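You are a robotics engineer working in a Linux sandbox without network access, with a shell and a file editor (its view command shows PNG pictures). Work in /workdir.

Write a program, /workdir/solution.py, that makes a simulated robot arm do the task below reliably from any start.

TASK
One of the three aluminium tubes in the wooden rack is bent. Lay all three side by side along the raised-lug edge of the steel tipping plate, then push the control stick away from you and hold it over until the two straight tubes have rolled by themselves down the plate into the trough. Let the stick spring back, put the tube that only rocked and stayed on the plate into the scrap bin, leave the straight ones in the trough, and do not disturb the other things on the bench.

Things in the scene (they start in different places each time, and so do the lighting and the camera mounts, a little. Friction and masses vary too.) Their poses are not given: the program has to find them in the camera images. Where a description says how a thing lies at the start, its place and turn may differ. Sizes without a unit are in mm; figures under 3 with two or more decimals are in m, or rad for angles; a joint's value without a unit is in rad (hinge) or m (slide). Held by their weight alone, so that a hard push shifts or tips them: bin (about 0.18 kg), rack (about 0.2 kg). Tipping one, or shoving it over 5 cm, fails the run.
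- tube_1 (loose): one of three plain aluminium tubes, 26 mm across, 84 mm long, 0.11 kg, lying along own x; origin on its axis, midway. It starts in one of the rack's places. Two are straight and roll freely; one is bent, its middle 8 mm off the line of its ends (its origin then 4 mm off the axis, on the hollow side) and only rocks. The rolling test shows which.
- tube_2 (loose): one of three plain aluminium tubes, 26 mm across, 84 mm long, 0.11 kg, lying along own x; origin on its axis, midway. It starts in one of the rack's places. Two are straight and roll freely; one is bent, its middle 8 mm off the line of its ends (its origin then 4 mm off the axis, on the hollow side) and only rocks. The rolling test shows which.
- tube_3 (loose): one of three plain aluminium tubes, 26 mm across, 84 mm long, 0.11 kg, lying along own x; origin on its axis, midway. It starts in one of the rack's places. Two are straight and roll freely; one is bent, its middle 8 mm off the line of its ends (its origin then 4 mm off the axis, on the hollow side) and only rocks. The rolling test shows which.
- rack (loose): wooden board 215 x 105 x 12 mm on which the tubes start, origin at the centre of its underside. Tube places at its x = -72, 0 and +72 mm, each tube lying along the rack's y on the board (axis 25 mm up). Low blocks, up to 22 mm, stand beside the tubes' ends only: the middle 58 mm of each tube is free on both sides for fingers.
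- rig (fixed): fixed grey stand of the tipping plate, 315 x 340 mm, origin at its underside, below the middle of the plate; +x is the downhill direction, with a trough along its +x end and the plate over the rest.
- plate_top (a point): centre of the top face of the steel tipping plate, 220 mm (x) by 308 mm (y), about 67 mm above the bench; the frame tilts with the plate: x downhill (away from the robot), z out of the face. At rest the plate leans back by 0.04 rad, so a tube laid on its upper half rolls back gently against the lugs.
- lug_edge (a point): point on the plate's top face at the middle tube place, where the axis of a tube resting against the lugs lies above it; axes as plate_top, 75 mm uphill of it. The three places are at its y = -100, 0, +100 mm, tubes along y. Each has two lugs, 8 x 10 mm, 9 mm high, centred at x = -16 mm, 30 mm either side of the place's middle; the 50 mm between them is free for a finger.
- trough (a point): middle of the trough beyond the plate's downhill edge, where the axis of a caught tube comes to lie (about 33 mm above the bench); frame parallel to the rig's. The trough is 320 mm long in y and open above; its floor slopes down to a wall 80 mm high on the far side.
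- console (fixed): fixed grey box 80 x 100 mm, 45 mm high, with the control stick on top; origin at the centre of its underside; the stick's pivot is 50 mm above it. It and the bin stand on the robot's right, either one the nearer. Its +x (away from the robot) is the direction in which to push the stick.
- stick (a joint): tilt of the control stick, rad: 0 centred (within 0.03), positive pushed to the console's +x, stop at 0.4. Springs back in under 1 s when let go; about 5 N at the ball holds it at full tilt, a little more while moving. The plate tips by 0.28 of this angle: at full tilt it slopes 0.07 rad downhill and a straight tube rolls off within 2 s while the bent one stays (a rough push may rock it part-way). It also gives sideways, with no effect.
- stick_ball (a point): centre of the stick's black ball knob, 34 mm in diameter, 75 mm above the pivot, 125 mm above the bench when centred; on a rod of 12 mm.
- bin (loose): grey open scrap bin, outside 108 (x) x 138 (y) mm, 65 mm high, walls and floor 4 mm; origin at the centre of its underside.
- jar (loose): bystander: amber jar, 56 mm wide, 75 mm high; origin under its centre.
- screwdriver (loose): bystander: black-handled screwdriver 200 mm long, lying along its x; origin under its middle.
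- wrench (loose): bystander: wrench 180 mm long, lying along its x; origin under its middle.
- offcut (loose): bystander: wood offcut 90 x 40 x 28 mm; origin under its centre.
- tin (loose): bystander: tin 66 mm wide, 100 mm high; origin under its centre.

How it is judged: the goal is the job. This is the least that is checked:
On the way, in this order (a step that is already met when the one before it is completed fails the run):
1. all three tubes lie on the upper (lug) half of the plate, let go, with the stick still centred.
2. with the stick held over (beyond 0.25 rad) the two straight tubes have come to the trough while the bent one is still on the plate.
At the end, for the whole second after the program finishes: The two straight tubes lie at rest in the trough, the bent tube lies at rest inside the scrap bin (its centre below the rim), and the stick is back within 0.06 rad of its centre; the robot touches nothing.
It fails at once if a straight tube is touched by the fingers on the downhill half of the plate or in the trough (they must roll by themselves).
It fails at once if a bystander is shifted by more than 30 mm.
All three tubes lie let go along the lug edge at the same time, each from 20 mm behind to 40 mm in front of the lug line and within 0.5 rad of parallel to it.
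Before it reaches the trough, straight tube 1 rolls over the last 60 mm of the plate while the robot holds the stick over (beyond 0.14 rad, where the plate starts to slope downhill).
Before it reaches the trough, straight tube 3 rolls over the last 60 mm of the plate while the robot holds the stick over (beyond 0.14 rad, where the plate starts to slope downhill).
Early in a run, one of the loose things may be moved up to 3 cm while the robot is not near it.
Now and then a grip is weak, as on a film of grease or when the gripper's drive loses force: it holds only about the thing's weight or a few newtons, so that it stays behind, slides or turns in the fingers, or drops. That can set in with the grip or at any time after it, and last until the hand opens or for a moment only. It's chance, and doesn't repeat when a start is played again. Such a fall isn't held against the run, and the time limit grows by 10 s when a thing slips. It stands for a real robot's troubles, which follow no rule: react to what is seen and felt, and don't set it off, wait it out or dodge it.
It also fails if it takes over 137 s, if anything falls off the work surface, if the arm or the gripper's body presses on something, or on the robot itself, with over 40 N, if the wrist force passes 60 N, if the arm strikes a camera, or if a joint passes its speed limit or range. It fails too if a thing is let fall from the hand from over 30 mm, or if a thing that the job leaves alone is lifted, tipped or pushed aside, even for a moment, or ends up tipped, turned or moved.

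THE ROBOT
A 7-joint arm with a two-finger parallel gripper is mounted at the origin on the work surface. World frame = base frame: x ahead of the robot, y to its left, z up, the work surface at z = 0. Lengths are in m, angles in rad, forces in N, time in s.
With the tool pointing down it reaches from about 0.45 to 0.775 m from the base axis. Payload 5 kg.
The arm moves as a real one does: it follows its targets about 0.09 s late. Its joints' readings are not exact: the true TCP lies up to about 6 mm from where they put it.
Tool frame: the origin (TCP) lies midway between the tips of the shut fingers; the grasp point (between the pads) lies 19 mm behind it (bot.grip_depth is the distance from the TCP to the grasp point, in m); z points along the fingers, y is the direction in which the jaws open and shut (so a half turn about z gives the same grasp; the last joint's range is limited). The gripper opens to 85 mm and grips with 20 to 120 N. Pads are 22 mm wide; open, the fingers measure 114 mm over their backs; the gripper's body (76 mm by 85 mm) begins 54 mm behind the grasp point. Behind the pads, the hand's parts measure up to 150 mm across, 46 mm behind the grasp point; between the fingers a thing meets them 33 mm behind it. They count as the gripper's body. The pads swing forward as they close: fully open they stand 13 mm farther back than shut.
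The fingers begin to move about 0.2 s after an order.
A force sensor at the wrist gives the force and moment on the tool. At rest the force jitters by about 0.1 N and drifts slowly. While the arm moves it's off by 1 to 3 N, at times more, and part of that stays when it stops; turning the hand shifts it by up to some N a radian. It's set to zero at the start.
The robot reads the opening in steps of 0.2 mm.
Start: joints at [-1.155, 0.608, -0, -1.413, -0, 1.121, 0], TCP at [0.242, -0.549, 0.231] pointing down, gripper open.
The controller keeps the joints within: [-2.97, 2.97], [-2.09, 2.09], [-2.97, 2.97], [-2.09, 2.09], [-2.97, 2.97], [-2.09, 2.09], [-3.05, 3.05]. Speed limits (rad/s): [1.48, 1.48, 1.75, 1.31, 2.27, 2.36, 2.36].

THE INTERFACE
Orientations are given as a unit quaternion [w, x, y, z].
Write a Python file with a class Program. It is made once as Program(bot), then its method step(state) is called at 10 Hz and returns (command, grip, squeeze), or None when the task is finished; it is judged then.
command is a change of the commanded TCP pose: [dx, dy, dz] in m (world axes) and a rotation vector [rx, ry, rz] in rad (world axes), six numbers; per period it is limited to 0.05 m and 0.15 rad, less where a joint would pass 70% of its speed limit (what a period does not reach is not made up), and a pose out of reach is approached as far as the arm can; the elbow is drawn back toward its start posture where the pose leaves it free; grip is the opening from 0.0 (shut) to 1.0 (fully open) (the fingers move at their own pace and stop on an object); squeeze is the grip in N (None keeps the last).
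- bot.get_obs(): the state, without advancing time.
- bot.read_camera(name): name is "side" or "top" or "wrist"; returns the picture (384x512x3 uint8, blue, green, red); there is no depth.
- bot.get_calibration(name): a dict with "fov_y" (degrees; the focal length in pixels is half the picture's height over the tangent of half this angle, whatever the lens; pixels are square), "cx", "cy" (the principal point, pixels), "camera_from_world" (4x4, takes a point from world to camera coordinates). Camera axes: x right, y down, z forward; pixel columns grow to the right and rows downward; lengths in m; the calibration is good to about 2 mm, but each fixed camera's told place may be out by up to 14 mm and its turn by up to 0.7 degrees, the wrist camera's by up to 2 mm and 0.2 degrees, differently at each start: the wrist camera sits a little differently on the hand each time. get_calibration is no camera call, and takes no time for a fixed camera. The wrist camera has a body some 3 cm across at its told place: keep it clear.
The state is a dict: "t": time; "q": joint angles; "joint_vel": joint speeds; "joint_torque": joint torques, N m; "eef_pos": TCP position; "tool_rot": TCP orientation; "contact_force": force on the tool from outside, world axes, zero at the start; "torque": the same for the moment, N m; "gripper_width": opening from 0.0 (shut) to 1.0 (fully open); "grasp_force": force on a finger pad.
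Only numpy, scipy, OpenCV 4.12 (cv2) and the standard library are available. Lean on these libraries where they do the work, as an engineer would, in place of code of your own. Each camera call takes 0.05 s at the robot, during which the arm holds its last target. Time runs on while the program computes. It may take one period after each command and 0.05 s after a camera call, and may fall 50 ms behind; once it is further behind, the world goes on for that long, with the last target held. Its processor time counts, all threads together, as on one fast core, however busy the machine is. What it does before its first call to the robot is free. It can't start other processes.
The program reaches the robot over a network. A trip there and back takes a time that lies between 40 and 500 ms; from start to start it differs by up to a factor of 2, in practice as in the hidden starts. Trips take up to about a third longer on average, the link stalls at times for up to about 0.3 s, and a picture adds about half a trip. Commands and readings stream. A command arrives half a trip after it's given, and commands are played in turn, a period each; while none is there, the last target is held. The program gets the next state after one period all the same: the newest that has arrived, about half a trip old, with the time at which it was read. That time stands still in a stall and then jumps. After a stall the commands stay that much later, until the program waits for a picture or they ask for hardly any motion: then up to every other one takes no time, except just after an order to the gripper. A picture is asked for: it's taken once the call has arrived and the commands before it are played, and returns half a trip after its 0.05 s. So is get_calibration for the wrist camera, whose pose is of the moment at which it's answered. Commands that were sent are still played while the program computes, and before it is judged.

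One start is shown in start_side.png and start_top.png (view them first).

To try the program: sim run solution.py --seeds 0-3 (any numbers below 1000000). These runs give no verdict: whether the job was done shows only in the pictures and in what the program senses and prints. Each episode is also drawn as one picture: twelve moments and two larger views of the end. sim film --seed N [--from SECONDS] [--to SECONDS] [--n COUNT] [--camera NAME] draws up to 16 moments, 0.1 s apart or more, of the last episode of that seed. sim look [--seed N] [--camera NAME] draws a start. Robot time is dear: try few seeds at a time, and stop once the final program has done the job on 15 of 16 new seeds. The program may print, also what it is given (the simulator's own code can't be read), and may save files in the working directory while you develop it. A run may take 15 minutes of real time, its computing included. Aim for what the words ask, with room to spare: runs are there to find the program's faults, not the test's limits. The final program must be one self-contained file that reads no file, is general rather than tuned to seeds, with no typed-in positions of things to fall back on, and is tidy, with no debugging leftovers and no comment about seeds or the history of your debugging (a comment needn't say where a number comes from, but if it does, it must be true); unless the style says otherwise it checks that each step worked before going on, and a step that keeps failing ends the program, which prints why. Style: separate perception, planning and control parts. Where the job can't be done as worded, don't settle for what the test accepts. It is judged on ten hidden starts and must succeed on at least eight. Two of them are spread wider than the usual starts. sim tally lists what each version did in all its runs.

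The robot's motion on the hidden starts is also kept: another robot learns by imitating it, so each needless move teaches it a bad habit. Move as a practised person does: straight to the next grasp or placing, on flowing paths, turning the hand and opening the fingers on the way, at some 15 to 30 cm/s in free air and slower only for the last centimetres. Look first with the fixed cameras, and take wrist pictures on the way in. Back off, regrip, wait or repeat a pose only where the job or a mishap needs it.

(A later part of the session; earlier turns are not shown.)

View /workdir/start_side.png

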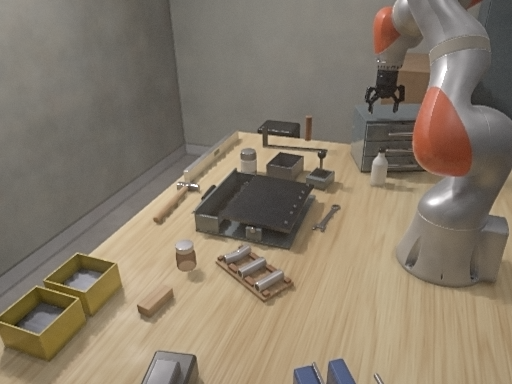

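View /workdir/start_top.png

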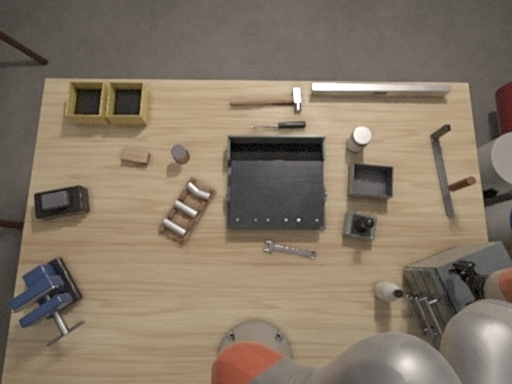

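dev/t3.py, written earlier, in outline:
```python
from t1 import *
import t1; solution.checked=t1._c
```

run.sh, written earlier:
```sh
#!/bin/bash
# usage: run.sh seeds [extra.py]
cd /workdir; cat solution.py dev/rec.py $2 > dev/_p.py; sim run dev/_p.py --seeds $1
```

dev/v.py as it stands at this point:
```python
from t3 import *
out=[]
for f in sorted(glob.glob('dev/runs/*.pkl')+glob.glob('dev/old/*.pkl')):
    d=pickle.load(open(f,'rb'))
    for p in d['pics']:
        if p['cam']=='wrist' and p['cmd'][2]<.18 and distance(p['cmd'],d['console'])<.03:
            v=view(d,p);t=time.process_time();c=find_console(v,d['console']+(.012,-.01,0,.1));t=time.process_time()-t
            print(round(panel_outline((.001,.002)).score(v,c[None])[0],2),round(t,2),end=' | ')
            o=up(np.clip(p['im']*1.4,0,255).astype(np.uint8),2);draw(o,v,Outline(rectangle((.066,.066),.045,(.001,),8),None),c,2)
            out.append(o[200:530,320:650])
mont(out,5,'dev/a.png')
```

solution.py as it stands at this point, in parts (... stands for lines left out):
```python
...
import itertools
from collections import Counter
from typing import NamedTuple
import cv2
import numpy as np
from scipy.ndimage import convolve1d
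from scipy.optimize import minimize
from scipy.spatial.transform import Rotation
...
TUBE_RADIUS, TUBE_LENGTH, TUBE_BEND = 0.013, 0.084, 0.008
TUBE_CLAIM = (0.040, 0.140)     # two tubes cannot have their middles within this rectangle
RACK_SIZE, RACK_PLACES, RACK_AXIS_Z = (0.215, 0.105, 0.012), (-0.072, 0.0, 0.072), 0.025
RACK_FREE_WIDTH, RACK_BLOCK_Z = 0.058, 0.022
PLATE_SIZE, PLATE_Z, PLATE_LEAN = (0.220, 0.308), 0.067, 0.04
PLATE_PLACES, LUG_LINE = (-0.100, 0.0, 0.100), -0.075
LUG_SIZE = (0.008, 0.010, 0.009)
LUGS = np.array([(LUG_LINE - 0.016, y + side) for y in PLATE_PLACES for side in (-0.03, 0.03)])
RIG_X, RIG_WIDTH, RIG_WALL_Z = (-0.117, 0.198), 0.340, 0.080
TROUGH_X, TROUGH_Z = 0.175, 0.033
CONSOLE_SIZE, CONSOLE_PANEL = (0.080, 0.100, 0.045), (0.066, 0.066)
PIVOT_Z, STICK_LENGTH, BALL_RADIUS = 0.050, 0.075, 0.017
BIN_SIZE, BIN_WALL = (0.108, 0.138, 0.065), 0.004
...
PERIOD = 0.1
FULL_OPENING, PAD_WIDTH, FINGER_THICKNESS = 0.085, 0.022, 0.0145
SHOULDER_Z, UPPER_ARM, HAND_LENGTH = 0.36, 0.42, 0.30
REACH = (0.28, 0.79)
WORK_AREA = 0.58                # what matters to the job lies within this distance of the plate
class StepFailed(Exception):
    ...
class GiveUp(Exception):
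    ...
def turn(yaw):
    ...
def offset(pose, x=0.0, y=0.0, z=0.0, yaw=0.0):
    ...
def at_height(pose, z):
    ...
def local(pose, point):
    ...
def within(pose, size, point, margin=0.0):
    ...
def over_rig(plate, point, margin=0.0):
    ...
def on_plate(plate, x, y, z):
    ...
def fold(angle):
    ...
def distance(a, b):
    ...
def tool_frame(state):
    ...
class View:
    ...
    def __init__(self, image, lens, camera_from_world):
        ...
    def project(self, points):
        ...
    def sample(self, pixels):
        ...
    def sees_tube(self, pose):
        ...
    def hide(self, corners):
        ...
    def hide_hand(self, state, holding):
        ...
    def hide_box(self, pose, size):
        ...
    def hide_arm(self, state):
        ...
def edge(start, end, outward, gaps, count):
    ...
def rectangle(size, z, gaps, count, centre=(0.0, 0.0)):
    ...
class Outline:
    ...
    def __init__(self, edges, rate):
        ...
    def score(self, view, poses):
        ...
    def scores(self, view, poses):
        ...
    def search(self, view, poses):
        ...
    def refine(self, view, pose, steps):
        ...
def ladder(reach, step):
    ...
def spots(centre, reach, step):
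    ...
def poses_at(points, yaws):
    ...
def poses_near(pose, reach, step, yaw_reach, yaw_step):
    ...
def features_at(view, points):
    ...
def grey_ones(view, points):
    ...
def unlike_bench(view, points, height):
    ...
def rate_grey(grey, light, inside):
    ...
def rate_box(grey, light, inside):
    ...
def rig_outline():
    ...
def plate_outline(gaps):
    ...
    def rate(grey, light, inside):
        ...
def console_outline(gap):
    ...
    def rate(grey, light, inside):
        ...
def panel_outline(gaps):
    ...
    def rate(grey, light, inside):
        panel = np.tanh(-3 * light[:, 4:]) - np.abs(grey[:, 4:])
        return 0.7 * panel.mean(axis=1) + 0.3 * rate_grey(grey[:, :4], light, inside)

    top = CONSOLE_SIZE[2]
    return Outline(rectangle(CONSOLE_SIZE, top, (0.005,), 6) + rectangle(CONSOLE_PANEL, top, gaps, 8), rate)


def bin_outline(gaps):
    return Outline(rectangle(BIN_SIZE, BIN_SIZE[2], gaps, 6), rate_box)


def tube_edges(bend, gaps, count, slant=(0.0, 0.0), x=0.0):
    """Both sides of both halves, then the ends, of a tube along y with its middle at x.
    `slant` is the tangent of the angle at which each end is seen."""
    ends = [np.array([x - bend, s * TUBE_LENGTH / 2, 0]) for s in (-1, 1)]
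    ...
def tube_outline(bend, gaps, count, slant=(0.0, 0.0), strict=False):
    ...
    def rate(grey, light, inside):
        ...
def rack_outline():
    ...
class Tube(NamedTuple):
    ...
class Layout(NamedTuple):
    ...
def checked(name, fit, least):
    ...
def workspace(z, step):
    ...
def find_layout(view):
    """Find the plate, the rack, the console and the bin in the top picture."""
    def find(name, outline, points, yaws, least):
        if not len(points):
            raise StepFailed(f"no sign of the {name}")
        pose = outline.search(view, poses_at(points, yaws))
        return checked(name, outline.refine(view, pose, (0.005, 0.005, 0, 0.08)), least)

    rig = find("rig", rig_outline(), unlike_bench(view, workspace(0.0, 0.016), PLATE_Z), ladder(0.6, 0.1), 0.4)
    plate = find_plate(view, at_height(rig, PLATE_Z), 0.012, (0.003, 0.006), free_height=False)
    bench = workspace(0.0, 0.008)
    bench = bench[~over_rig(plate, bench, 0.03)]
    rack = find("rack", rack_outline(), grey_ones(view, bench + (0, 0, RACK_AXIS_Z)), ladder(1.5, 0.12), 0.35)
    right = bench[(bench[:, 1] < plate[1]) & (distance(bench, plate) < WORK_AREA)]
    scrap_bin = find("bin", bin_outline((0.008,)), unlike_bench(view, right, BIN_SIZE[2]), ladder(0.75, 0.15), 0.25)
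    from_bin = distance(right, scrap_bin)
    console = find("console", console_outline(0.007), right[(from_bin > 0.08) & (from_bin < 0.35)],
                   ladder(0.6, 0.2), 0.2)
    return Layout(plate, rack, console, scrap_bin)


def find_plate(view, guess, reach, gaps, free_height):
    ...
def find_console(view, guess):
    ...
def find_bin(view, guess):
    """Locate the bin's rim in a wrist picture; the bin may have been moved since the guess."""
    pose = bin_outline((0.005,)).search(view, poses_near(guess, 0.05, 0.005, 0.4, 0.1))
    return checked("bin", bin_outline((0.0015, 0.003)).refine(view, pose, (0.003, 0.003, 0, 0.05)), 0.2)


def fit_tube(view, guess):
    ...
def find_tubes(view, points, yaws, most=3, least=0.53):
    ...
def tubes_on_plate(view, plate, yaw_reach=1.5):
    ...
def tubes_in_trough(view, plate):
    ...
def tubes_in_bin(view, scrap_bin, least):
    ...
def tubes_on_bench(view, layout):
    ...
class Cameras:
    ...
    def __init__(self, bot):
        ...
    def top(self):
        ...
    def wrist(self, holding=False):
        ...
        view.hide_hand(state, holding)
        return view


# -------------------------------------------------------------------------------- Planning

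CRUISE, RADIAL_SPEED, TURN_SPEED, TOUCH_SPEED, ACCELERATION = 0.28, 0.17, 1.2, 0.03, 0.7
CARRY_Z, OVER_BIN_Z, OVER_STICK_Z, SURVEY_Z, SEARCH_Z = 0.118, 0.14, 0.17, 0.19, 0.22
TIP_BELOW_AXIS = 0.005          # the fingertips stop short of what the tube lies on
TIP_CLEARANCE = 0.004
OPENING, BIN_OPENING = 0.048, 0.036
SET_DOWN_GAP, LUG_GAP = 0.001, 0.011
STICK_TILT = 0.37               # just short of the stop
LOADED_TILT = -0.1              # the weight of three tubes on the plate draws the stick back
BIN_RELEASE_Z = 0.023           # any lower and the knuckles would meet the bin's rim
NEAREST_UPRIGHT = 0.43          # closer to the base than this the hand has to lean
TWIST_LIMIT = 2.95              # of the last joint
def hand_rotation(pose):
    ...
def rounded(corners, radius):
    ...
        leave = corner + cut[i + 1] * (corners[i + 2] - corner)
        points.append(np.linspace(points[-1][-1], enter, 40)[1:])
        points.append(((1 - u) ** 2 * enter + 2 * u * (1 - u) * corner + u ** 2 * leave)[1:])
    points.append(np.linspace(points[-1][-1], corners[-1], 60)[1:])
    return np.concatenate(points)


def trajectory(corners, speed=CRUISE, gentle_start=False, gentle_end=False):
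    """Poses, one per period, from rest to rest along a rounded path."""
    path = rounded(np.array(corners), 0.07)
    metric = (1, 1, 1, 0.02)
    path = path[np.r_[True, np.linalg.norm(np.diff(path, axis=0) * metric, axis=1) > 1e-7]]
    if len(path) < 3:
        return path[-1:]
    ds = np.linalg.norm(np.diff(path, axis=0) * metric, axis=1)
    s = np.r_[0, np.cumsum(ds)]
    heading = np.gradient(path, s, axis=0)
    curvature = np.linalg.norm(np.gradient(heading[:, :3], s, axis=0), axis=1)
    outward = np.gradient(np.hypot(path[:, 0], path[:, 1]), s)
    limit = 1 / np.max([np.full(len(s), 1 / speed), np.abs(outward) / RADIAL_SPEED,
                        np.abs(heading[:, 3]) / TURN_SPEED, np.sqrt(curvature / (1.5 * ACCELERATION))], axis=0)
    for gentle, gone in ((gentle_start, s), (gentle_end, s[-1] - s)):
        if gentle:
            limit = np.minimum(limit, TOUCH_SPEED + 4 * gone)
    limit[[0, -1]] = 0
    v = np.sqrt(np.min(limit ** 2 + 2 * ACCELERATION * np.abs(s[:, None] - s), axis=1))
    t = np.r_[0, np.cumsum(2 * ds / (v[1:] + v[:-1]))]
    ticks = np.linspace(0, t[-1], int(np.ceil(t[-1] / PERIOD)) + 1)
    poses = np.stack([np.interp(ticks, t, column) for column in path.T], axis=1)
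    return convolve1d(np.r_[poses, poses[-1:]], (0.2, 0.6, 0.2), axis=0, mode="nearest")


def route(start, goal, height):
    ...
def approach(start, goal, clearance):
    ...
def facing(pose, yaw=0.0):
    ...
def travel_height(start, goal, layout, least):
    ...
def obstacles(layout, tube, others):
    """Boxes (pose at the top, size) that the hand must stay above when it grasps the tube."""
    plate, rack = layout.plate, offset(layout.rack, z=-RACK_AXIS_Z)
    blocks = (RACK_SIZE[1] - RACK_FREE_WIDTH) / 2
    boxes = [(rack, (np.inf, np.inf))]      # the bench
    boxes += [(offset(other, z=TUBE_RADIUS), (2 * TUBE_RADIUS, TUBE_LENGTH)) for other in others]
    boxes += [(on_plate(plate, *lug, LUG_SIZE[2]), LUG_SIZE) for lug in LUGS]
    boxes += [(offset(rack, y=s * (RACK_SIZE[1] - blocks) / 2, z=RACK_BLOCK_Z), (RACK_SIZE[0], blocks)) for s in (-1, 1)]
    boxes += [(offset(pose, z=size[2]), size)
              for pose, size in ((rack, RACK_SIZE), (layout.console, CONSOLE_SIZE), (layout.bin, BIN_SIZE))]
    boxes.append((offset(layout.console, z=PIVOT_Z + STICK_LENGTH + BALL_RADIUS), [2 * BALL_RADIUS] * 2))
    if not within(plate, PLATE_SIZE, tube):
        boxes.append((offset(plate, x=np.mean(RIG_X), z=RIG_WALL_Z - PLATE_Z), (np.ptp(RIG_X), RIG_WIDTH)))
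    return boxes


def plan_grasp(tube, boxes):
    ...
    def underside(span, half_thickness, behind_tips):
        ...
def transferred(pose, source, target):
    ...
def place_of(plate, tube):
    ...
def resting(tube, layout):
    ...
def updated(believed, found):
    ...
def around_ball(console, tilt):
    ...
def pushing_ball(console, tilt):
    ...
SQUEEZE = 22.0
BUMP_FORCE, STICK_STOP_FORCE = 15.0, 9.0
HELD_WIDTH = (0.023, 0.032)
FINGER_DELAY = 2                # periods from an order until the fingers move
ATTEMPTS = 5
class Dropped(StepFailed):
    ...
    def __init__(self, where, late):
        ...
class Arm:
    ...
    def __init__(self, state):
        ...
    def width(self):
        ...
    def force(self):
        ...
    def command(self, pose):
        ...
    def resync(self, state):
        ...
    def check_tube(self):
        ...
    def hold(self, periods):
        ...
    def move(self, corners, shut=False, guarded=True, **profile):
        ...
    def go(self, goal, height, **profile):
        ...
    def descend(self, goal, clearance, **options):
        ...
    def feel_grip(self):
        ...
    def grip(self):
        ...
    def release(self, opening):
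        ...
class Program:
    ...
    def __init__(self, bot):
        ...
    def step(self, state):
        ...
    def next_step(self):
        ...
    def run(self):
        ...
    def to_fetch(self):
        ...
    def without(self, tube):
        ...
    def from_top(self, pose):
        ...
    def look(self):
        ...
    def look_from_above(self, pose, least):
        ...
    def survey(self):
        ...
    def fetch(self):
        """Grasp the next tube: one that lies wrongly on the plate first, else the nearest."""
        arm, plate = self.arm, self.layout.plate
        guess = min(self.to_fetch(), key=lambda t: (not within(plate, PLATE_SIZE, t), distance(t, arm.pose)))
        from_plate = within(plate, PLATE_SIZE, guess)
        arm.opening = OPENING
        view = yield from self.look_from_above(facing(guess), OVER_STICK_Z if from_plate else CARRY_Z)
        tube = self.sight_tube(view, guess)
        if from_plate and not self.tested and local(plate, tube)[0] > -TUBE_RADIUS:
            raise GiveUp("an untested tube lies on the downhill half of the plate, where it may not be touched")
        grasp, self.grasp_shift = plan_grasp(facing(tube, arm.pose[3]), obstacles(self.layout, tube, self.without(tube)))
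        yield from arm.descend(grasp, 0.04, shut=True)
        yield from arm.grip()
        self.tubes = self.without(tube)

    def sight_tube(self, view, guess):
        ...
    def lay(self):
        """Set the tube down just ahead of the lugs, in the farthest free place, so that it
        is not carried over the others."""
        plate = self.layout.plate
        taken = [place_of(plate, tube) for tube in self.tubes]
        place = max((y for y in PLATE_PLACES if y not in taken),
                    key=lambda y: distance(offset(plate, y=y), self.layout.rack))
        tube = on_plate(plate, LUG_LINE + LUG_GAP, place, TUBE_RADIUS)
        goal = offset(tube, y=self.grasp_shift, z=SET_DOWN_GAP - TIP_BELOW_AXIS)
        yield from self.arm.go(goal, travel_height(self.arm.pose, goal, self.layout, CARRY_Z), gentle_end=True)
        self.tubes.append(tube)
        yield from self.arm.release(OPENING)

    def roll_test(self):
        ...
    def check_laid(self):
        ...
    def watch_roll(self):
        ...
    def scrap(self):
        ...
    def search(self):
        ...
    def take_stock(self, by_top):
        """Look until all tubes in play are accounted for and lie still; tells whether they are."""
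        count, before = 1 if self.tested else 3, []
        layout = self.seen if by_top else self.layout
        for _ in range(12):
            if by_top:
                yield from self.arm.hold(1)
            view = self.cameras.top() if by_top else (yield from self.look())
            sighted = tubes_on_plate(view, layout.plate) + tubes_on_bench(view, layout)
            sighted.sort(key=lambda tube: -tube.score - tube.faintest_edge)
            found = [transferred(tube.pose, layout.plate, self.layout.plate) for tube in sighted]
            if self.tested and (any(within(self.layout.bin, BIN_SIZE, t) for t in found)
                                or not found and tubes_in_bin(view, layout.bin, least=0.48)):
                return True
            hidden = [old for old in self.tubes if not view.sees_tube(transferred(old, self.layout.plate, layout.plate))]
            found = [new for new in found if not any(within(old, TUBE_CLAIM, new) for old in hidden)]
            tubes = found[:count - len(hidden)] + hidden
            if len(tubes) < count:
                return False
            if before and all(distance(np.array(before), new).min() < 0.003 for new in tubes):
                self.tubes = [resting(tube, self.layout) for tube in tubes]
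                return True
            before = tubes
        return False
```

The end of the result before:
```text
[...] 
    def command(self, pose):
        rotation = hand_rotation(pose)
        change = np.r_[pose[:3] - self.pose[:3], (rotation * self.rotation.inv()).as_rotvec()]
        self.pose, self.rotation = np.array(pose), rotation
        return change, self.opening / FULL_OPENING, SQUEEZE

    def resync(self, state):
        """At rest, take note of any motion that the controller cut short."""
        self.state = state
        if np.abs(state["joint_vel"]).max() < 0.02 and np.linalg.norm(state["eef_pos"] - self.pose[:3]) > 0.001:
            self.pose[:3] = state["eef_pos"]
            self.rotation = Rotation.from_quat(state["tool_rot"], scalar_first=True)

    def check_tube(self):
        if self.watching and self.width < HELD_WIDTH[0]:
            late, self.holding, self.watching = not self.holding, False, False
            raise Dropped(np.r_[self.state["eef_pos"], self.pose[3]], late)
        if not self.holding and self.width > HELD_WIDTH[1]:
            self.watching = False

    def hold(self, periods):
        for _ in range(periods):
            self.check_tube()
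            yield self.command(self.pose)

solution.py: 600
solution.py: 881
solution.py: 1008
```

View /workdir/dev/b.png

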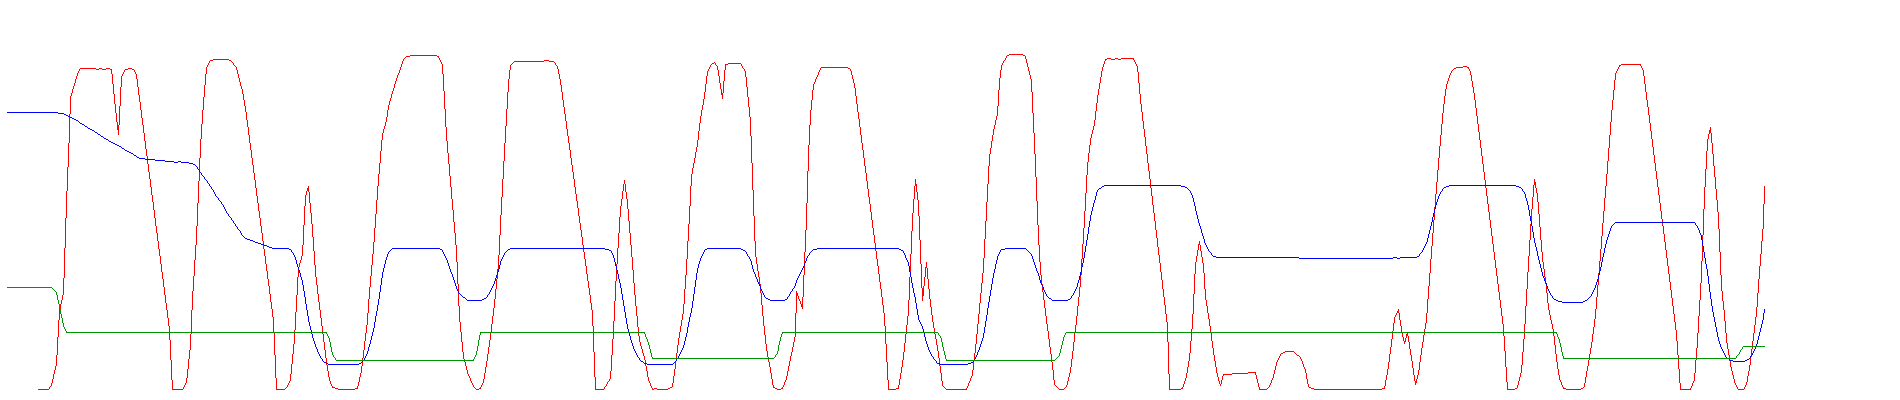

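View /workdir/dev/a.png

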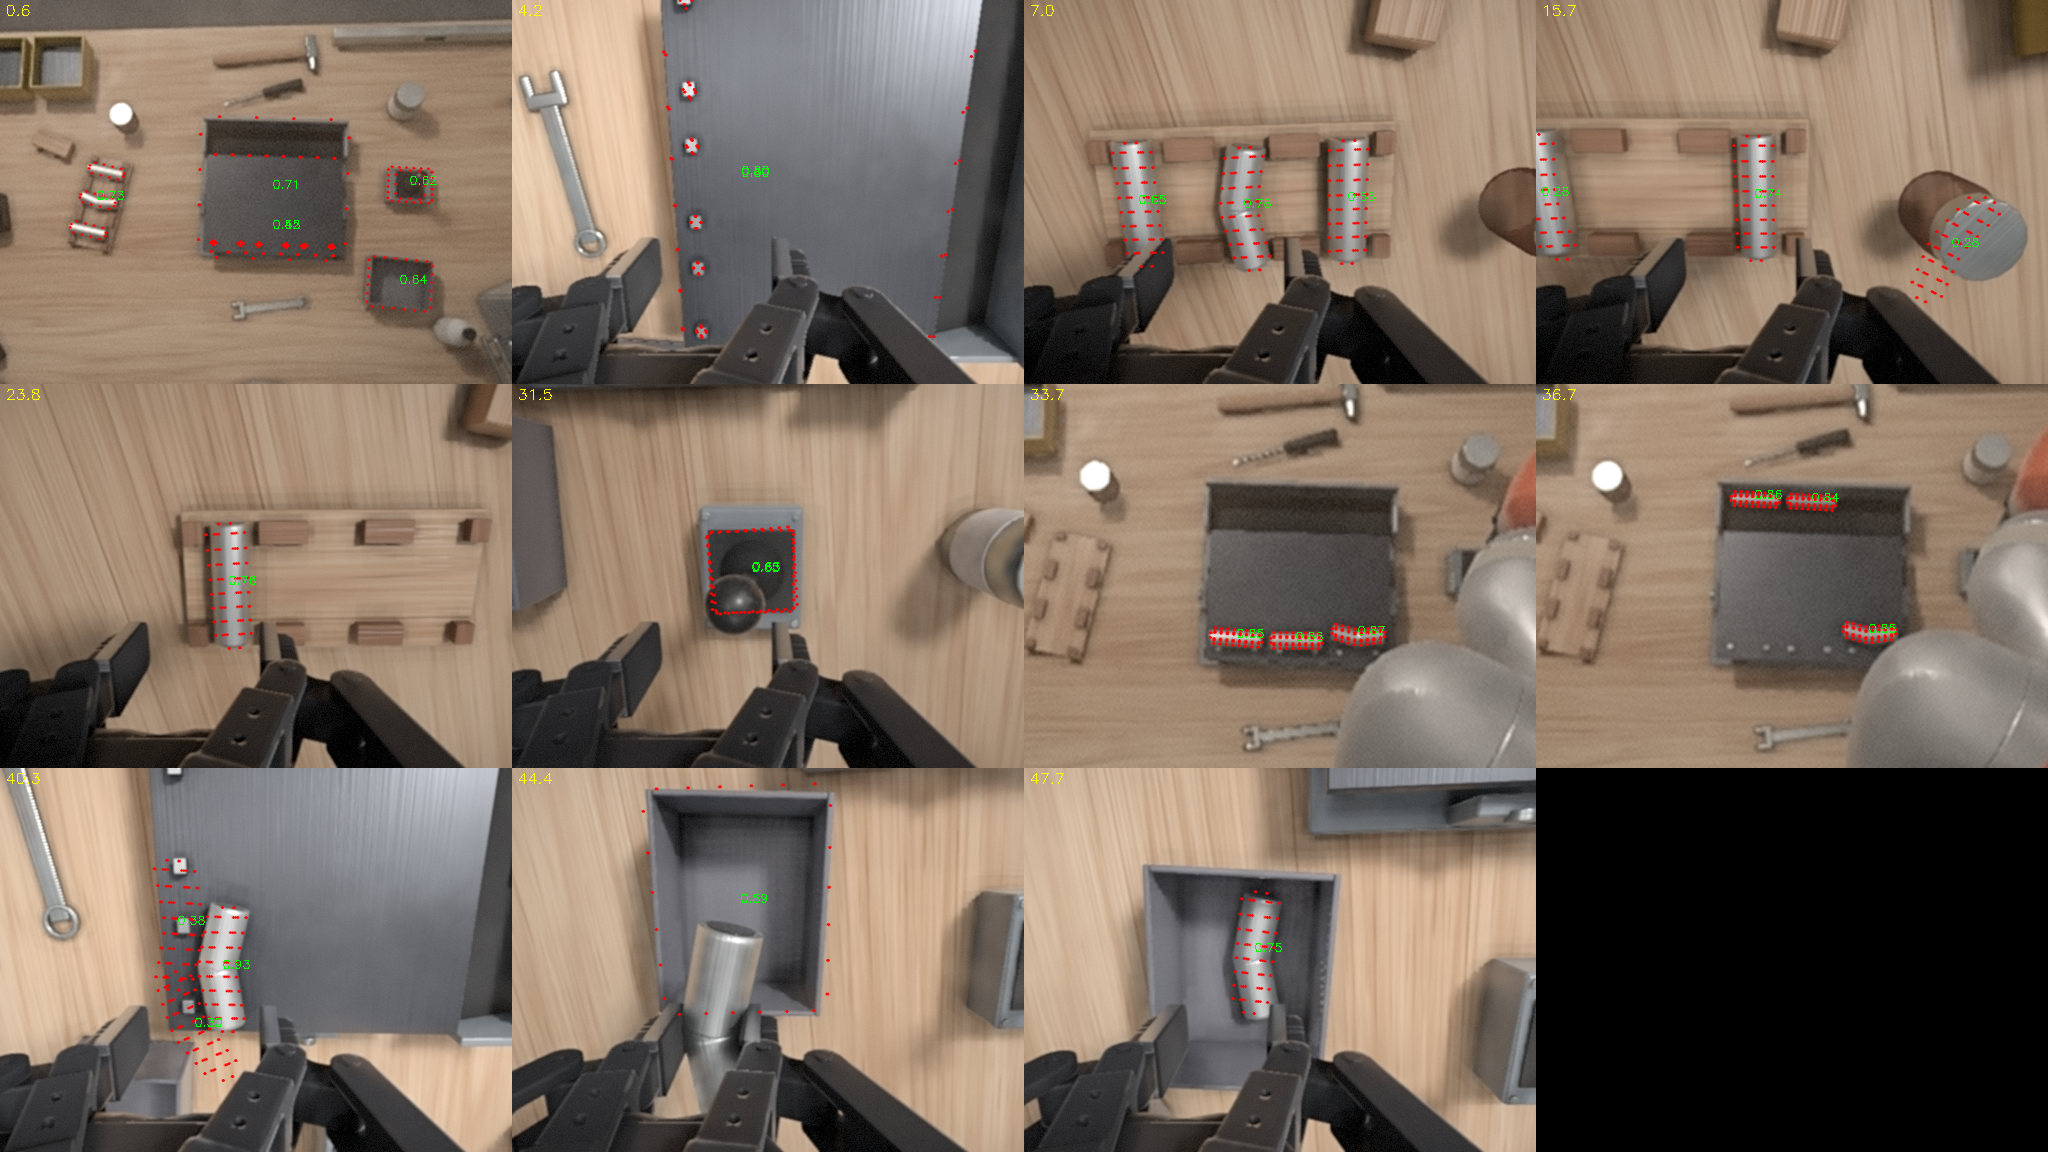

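```bash
cd /workdir; python3 - <<'E'
s=open('solution.py').read()
def rep(a,b):
    global s
    assert s.count(a)==1,(s.count(a),a)
    s=s.replace(a,b)
rep('''def trajectory(corners, speed=CRUISE, gentle_start=False, gentle_end=False):
    """Poses, one per period, from rest to rest along a rounded path."""''','''def trajectory(corners, speed=CRUISE, gentle_start=False, gentle_end=False, landing=0.0):
    """Poses, one per period, from rest to rest along a rounded path. The last `landing` of it is slow."""''')
rep("    limit[[0, -1]] = 0\n","    if landing:\n        limit = np.minimum(limit, LANDING_SPEED + 8 * np.maximum(s[-1] - s - landing, 0))\n    limit[[0, -1]] = 0\n")
rep("CARRY_Z, OVER_BIN_Z","LANDING, LANDING_SPEED = 0.018, 0.016       # a set-down is slow enough for the lagging readings to stop it\nCARRY_Z, OVER_BIN_Z")
rep("self.layout, CARRY_Z), gentle_end=True)","self.layout, CARRY_Z), landing=LANDING)")
rep('''    boxes += [(offset(rack, y=s * (RACK_SIZE[1] - blocks) / 2, z=RACK_BLOCK_Z), (RACK_SIZE[0], blocks)) for s in (-1, 1)]''','''    boxes += [(offset(rack, y=side * (RACK_SIZE[1] - blocks) / 2, z=RACK_BLOCK_Z), (RACK_SIZE[0], blocks))
              for side in (-1, 1)]''')
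rep('''        grasp, self.grasp_shift = plan_grasp(facing(tube, arm.pose[3]), obstacles(self.layout, tube, self.without(tube)))''','''        boxes = obstacles(self.layout, tube, self.without(tube))
        grasp, self.grasp_shift = plan_grasp(facing(tube, arm.pose[3]), boxes)''')
rep('''            hidden = [old for old in self.tubes if not view.sees_tube(transferred(old, self.layout.plate, layout.plate))]''','''            hidden = [old for old in self.tubes
                      if not view.sees_tube(transferred(old, self.layout.plate, layout.plate))]''')
rep('''def bin_outline(gaps):
    return Outline(rectangle(BIN_SIZE, BIN_SIZE[2], gaps, 6), rate_box)
''','''def bin_outline(gap):
    return Outline(rectangle(BIN_SIZE, BIN_SIZE[2], (gap,), 6), rate_box)


def rim_outline():
    """The bin from close by: its rim, grey against the bench and lit from above."""
    def rate(grey, light, inside):
        return 0.6 * rate_grey(grey[:, :4], light, inside) + 0.4 * np.tanh(3 * np.abs(light[:, 4:])).mean(axis=1)

    inner = np.array(BIN_SIZE) - 2 * BIN_WALL
    return Outline(rectangle(BIN_SIZE, BIN_SIZE[2], (0.001, 0.0025), 10)
                   + rectangle(inner, BIN_SIZE[2], (0.001,), 10), rate)
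''')
rep("bin_outline((0.008,))","bin_outline(0.008)")
rep('''    pose = bin_outline((0.005,)).search(view, poses_near(guess, 0.05, 0.005, 0.4, 0.1))
    return checked("bin", bin_outline((0.0015, 0.003)).refine(view, pose, (0.003, 0.003, 0, 0.05)), 0.2)''','''    pose = bin_outline(0.005).search(view, poses_near(guess, 0.05, 0.005, 0.4, 0.1))
    rim = rim_outline()
    pose = rim.search(view, poses_near(pose, 0.007, 0.001, 0.1, 0.02))
    return checked("bin", rim.refine(view, pose, (0.001, 0.001, 0, 0.015)), 0.2)''')
open('solution.py','w').write(s)
E
cat > dev/v.py <<'E'
from t3 import *
out=[]
for f in sorted(glob.glob('dev/runs/*.pkl')+glob.glob('dev/old/*.pkl')):
    d=pickle.load(open(f,'rb'))
    for p in d['pics']:
        if p['holding']:
            v=view(d,p);t=time.process_time();c=find_bin(v,d['bin']+(.022,-.01,0,.1));t=time.process_time()-t
            print(round(rim_outline().score(v,c[None])[0],2),round(t,2),(c-d['bin'])*1000)
            o=up(np.clip(p['im']*1.2,0,255).astype(np.uint8),1.4);draw(o,v,bin_outline(.001),c,1.4)
            out.append(o[0:480,130:530])
mont(out,5,'dev/a.png')
E
OMP_NUM_THREADS=1 python3 dev/v.py; dev/run.sh 11 dev/drop4.py
```

View /workdir/dev/a.png

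```text
0.56 0.03 [0.2279 0.0492 0.     8.1225]
0.57 0.02 [-0.1971  0.2772  0.     -1.0181]
0.54 0.03 [-0.4145  0.2492  0.      0.3516]
0.45 0.02 [-0.1243  0.1823  0.      4.3668]
0.69 0.02 [ 0.179  -0.0495  0.      8.9706]
0.59 0.02 [-0.3636  0.4402  0.     -3.0979]
0.53 0.02 [-0.0464  0.4847  0.      3.7931]
0.49 0.02 [ 2.3118  1.0869  0.     76.3595]
0.45 0.02 [ 1.0436 -0.8363  0.     12.6469]
0.51 0.02 [-0.1073  0.7247  0.      7.1837]
0.48 0.02 [ 0.0011 -0.1508  0.     18.5064]
0.53 0.02 [-1.1765  0.1743  0.      4.5297]
0.56 0.02 [-0.0718  0.7199  0.     -8.5035]
0.62 0.02 [ -0.9687  -1.7265   0.     -44.6902]
seed 11: ran (59.69 s, 0.74 s of it while the program computed)
  peaks (forces smoothed over 0.04 s; joint_speed as a share of its limit): {'wrist_N': 20.81, 'joint_speed': 0.47}
  printed:
    {1: 1.9, 3: 2.1, 6: 1.9}
    inject at [ 0.4381 -0.0868  0.1175 -0.1068] 10.375
    11.4 s, lay: the tube slipped out of the fingers.
    inject at [ 0.445  -0.0504  0.0912 -0.1037] 27.1083
    28.1 s, lay: the tube slipped out of the fingers.
    Done: two tubes rolled into the trough and the bent one is in the bin.
    dev/runs/1799222147943933269.pkl
seed 11 drawn, picture: /workdir/pics/film_27_11.png
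1 run
```

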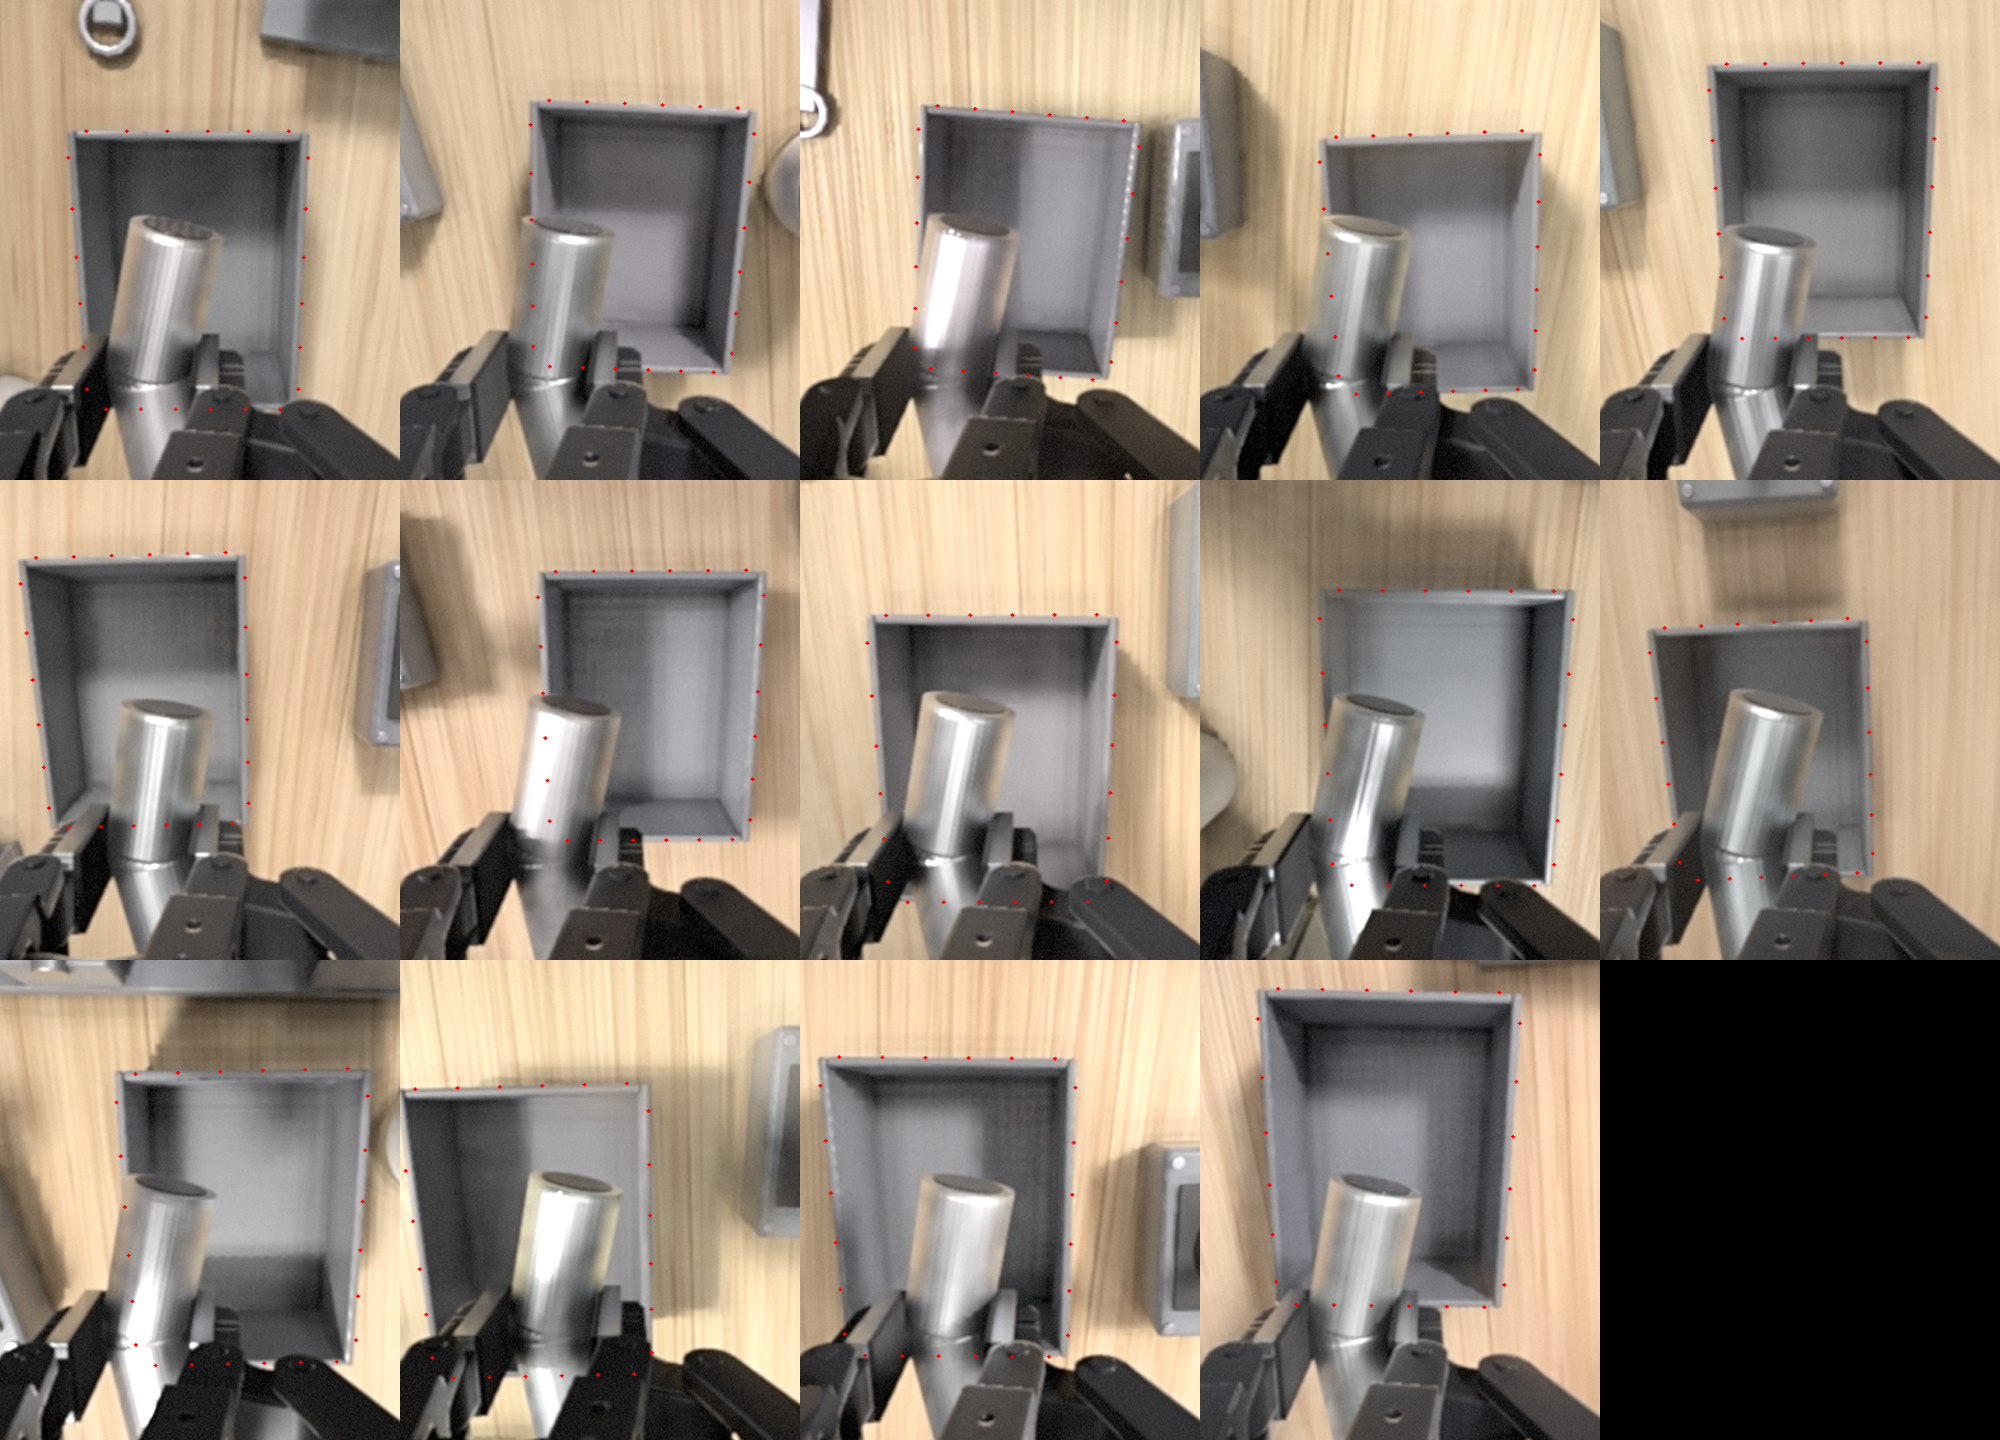

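```bash
cd /workdir; cat > dev/v.py <<'E'
from t3 import *
rng=np.random.default_rng(0)
for f in sorted(glob.glob('dev/runs/*.pkl')+glob.glob('dev/old/*.pkl')):
    d=pickle.load(open(f,'rb'));v=view(d,d['pics'][1])
    R=np.array([find_plate(v,d['seen'][0]+rng.normal(size=4)*(.003,.003,0,.01),.036,(.001,.002),True) for i in range(6)])
    print((R[:,2]*1000-67).round(1),(np.ptp(R,axis=0)*1000).round(1),((R.mean(0)-d['seen'][0])*1000).round(0))
E
OMP_NUM_THREADS=1 python3 dev/v.py
```

```text
[1.4 1.3 1.2 1.1 1.4 1.2] [0.1 0.2 0.3 0.9] [-10.  -4.   1.   5.]
[-0.9 -0.1  0.2  0.1 -0.1  0.1] [0.5 1.  1.1 6.6] [ 8. -2. -0.  4.]
[0.8 0.7 0.7 0.7 1.2 0.7] [0.2 0.5 0.5 4. ] [-15.  -8.   1.  -7.]
[1.9 1.9 1.7 1.9 1.8 1.9] [0.1 0.2 0.2 2. ] [-4.  6.  2. -8.]
[1.5 1.5 1.5 1.5 1.4 1.5] [0.1 0.1 0.1 0.5] [  8. -21.   1.  -3.]
[1.8 1.8 1.9 1.9 1.8 1.9] [0.1 0.3 0.2 2.3] [-4.  6.  2. -8.]
[-0.1  0.  -0.  -0.1  0.  -0.1] [0.1 0.4 0.2 3.8] [ 8. -2. -0.  5.]
[1.6 1.4 1.5 1.5 1.6 1.5] [0.1 0.1 0.2 1.5] [  8. -21.   1.  -3.]
[0.6 1.2 0.9 0.7 0.8 0.6] [0.3 0.5 0.6 3.2] [-15.  -8.   1.  -6.]
[-0.3 -0.2 -0.5 -0.7 -0.6 -0.6] [0.3 0.5 0.5 3.9] [-0. -2. -0. -1.]
[2.9 1.7 1.7 1.5 1.6 1.7] [0.3 1.3 1.4 5. ] [  3.  -0.   2. -24.]
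[ 0.4  0.4  0.3 -0.1  0.4  0.2] [0.2 0.4 0.5 1.6] [ -2.  -1.   0. -16.]
[-0.4 -0.5 -0.6 -1.  -0.5 -0.7] [0.2 0.3 0.6 4.3] [-4.  5. -1. -7.]
[-3.   2.4  1.4  1.2  0.9  1.7] [1.9 1.5 5.4 6. ] [-14.  -7.   1.   7.]
[0.4 0.4 0.3 0.4 0.8 0.2] [0.3 0.7 0.6 2.7] [-2. -4.  0.  4.]
[1.9 0.4 1.6 1.7 1.5 0.6] [0.6 1.1 1.5 4.4] [  4.   2.   1. -12.]
[ 0.1  0.1  0.8 -0.4 -0.5 -0.3] [ 0.6  0.8  1.3 10. ] [-17.   1.  -0. -14.]
[-0.3 -0.1 -1.3 -0.3 -0.2 -2.7] [0.7 1.5 2.6 7.7] [14. -5. -1. -6.]
[1.2 1.1 1.2 1.1 1.1 1.2] [0.3 0.3 0.1 3.2] [ -2.  -2.   1. -17.]
[1.5 1.6 1.6 1.6 1.6 1.7] [0.1 0.1 0.1 1.1] [  2.  -7.   2. -16.]
[0.2 0.  0.3 0.2 0.1 0.2] [0.1 0.2 0.2 1.3] [12.  4.  0. -2.]
[0.5 0.4 0.4 0.3 0.5 0.3] [0.2 0.3 0.2 2.1] [ 14.  -3.   0. -12.]
```

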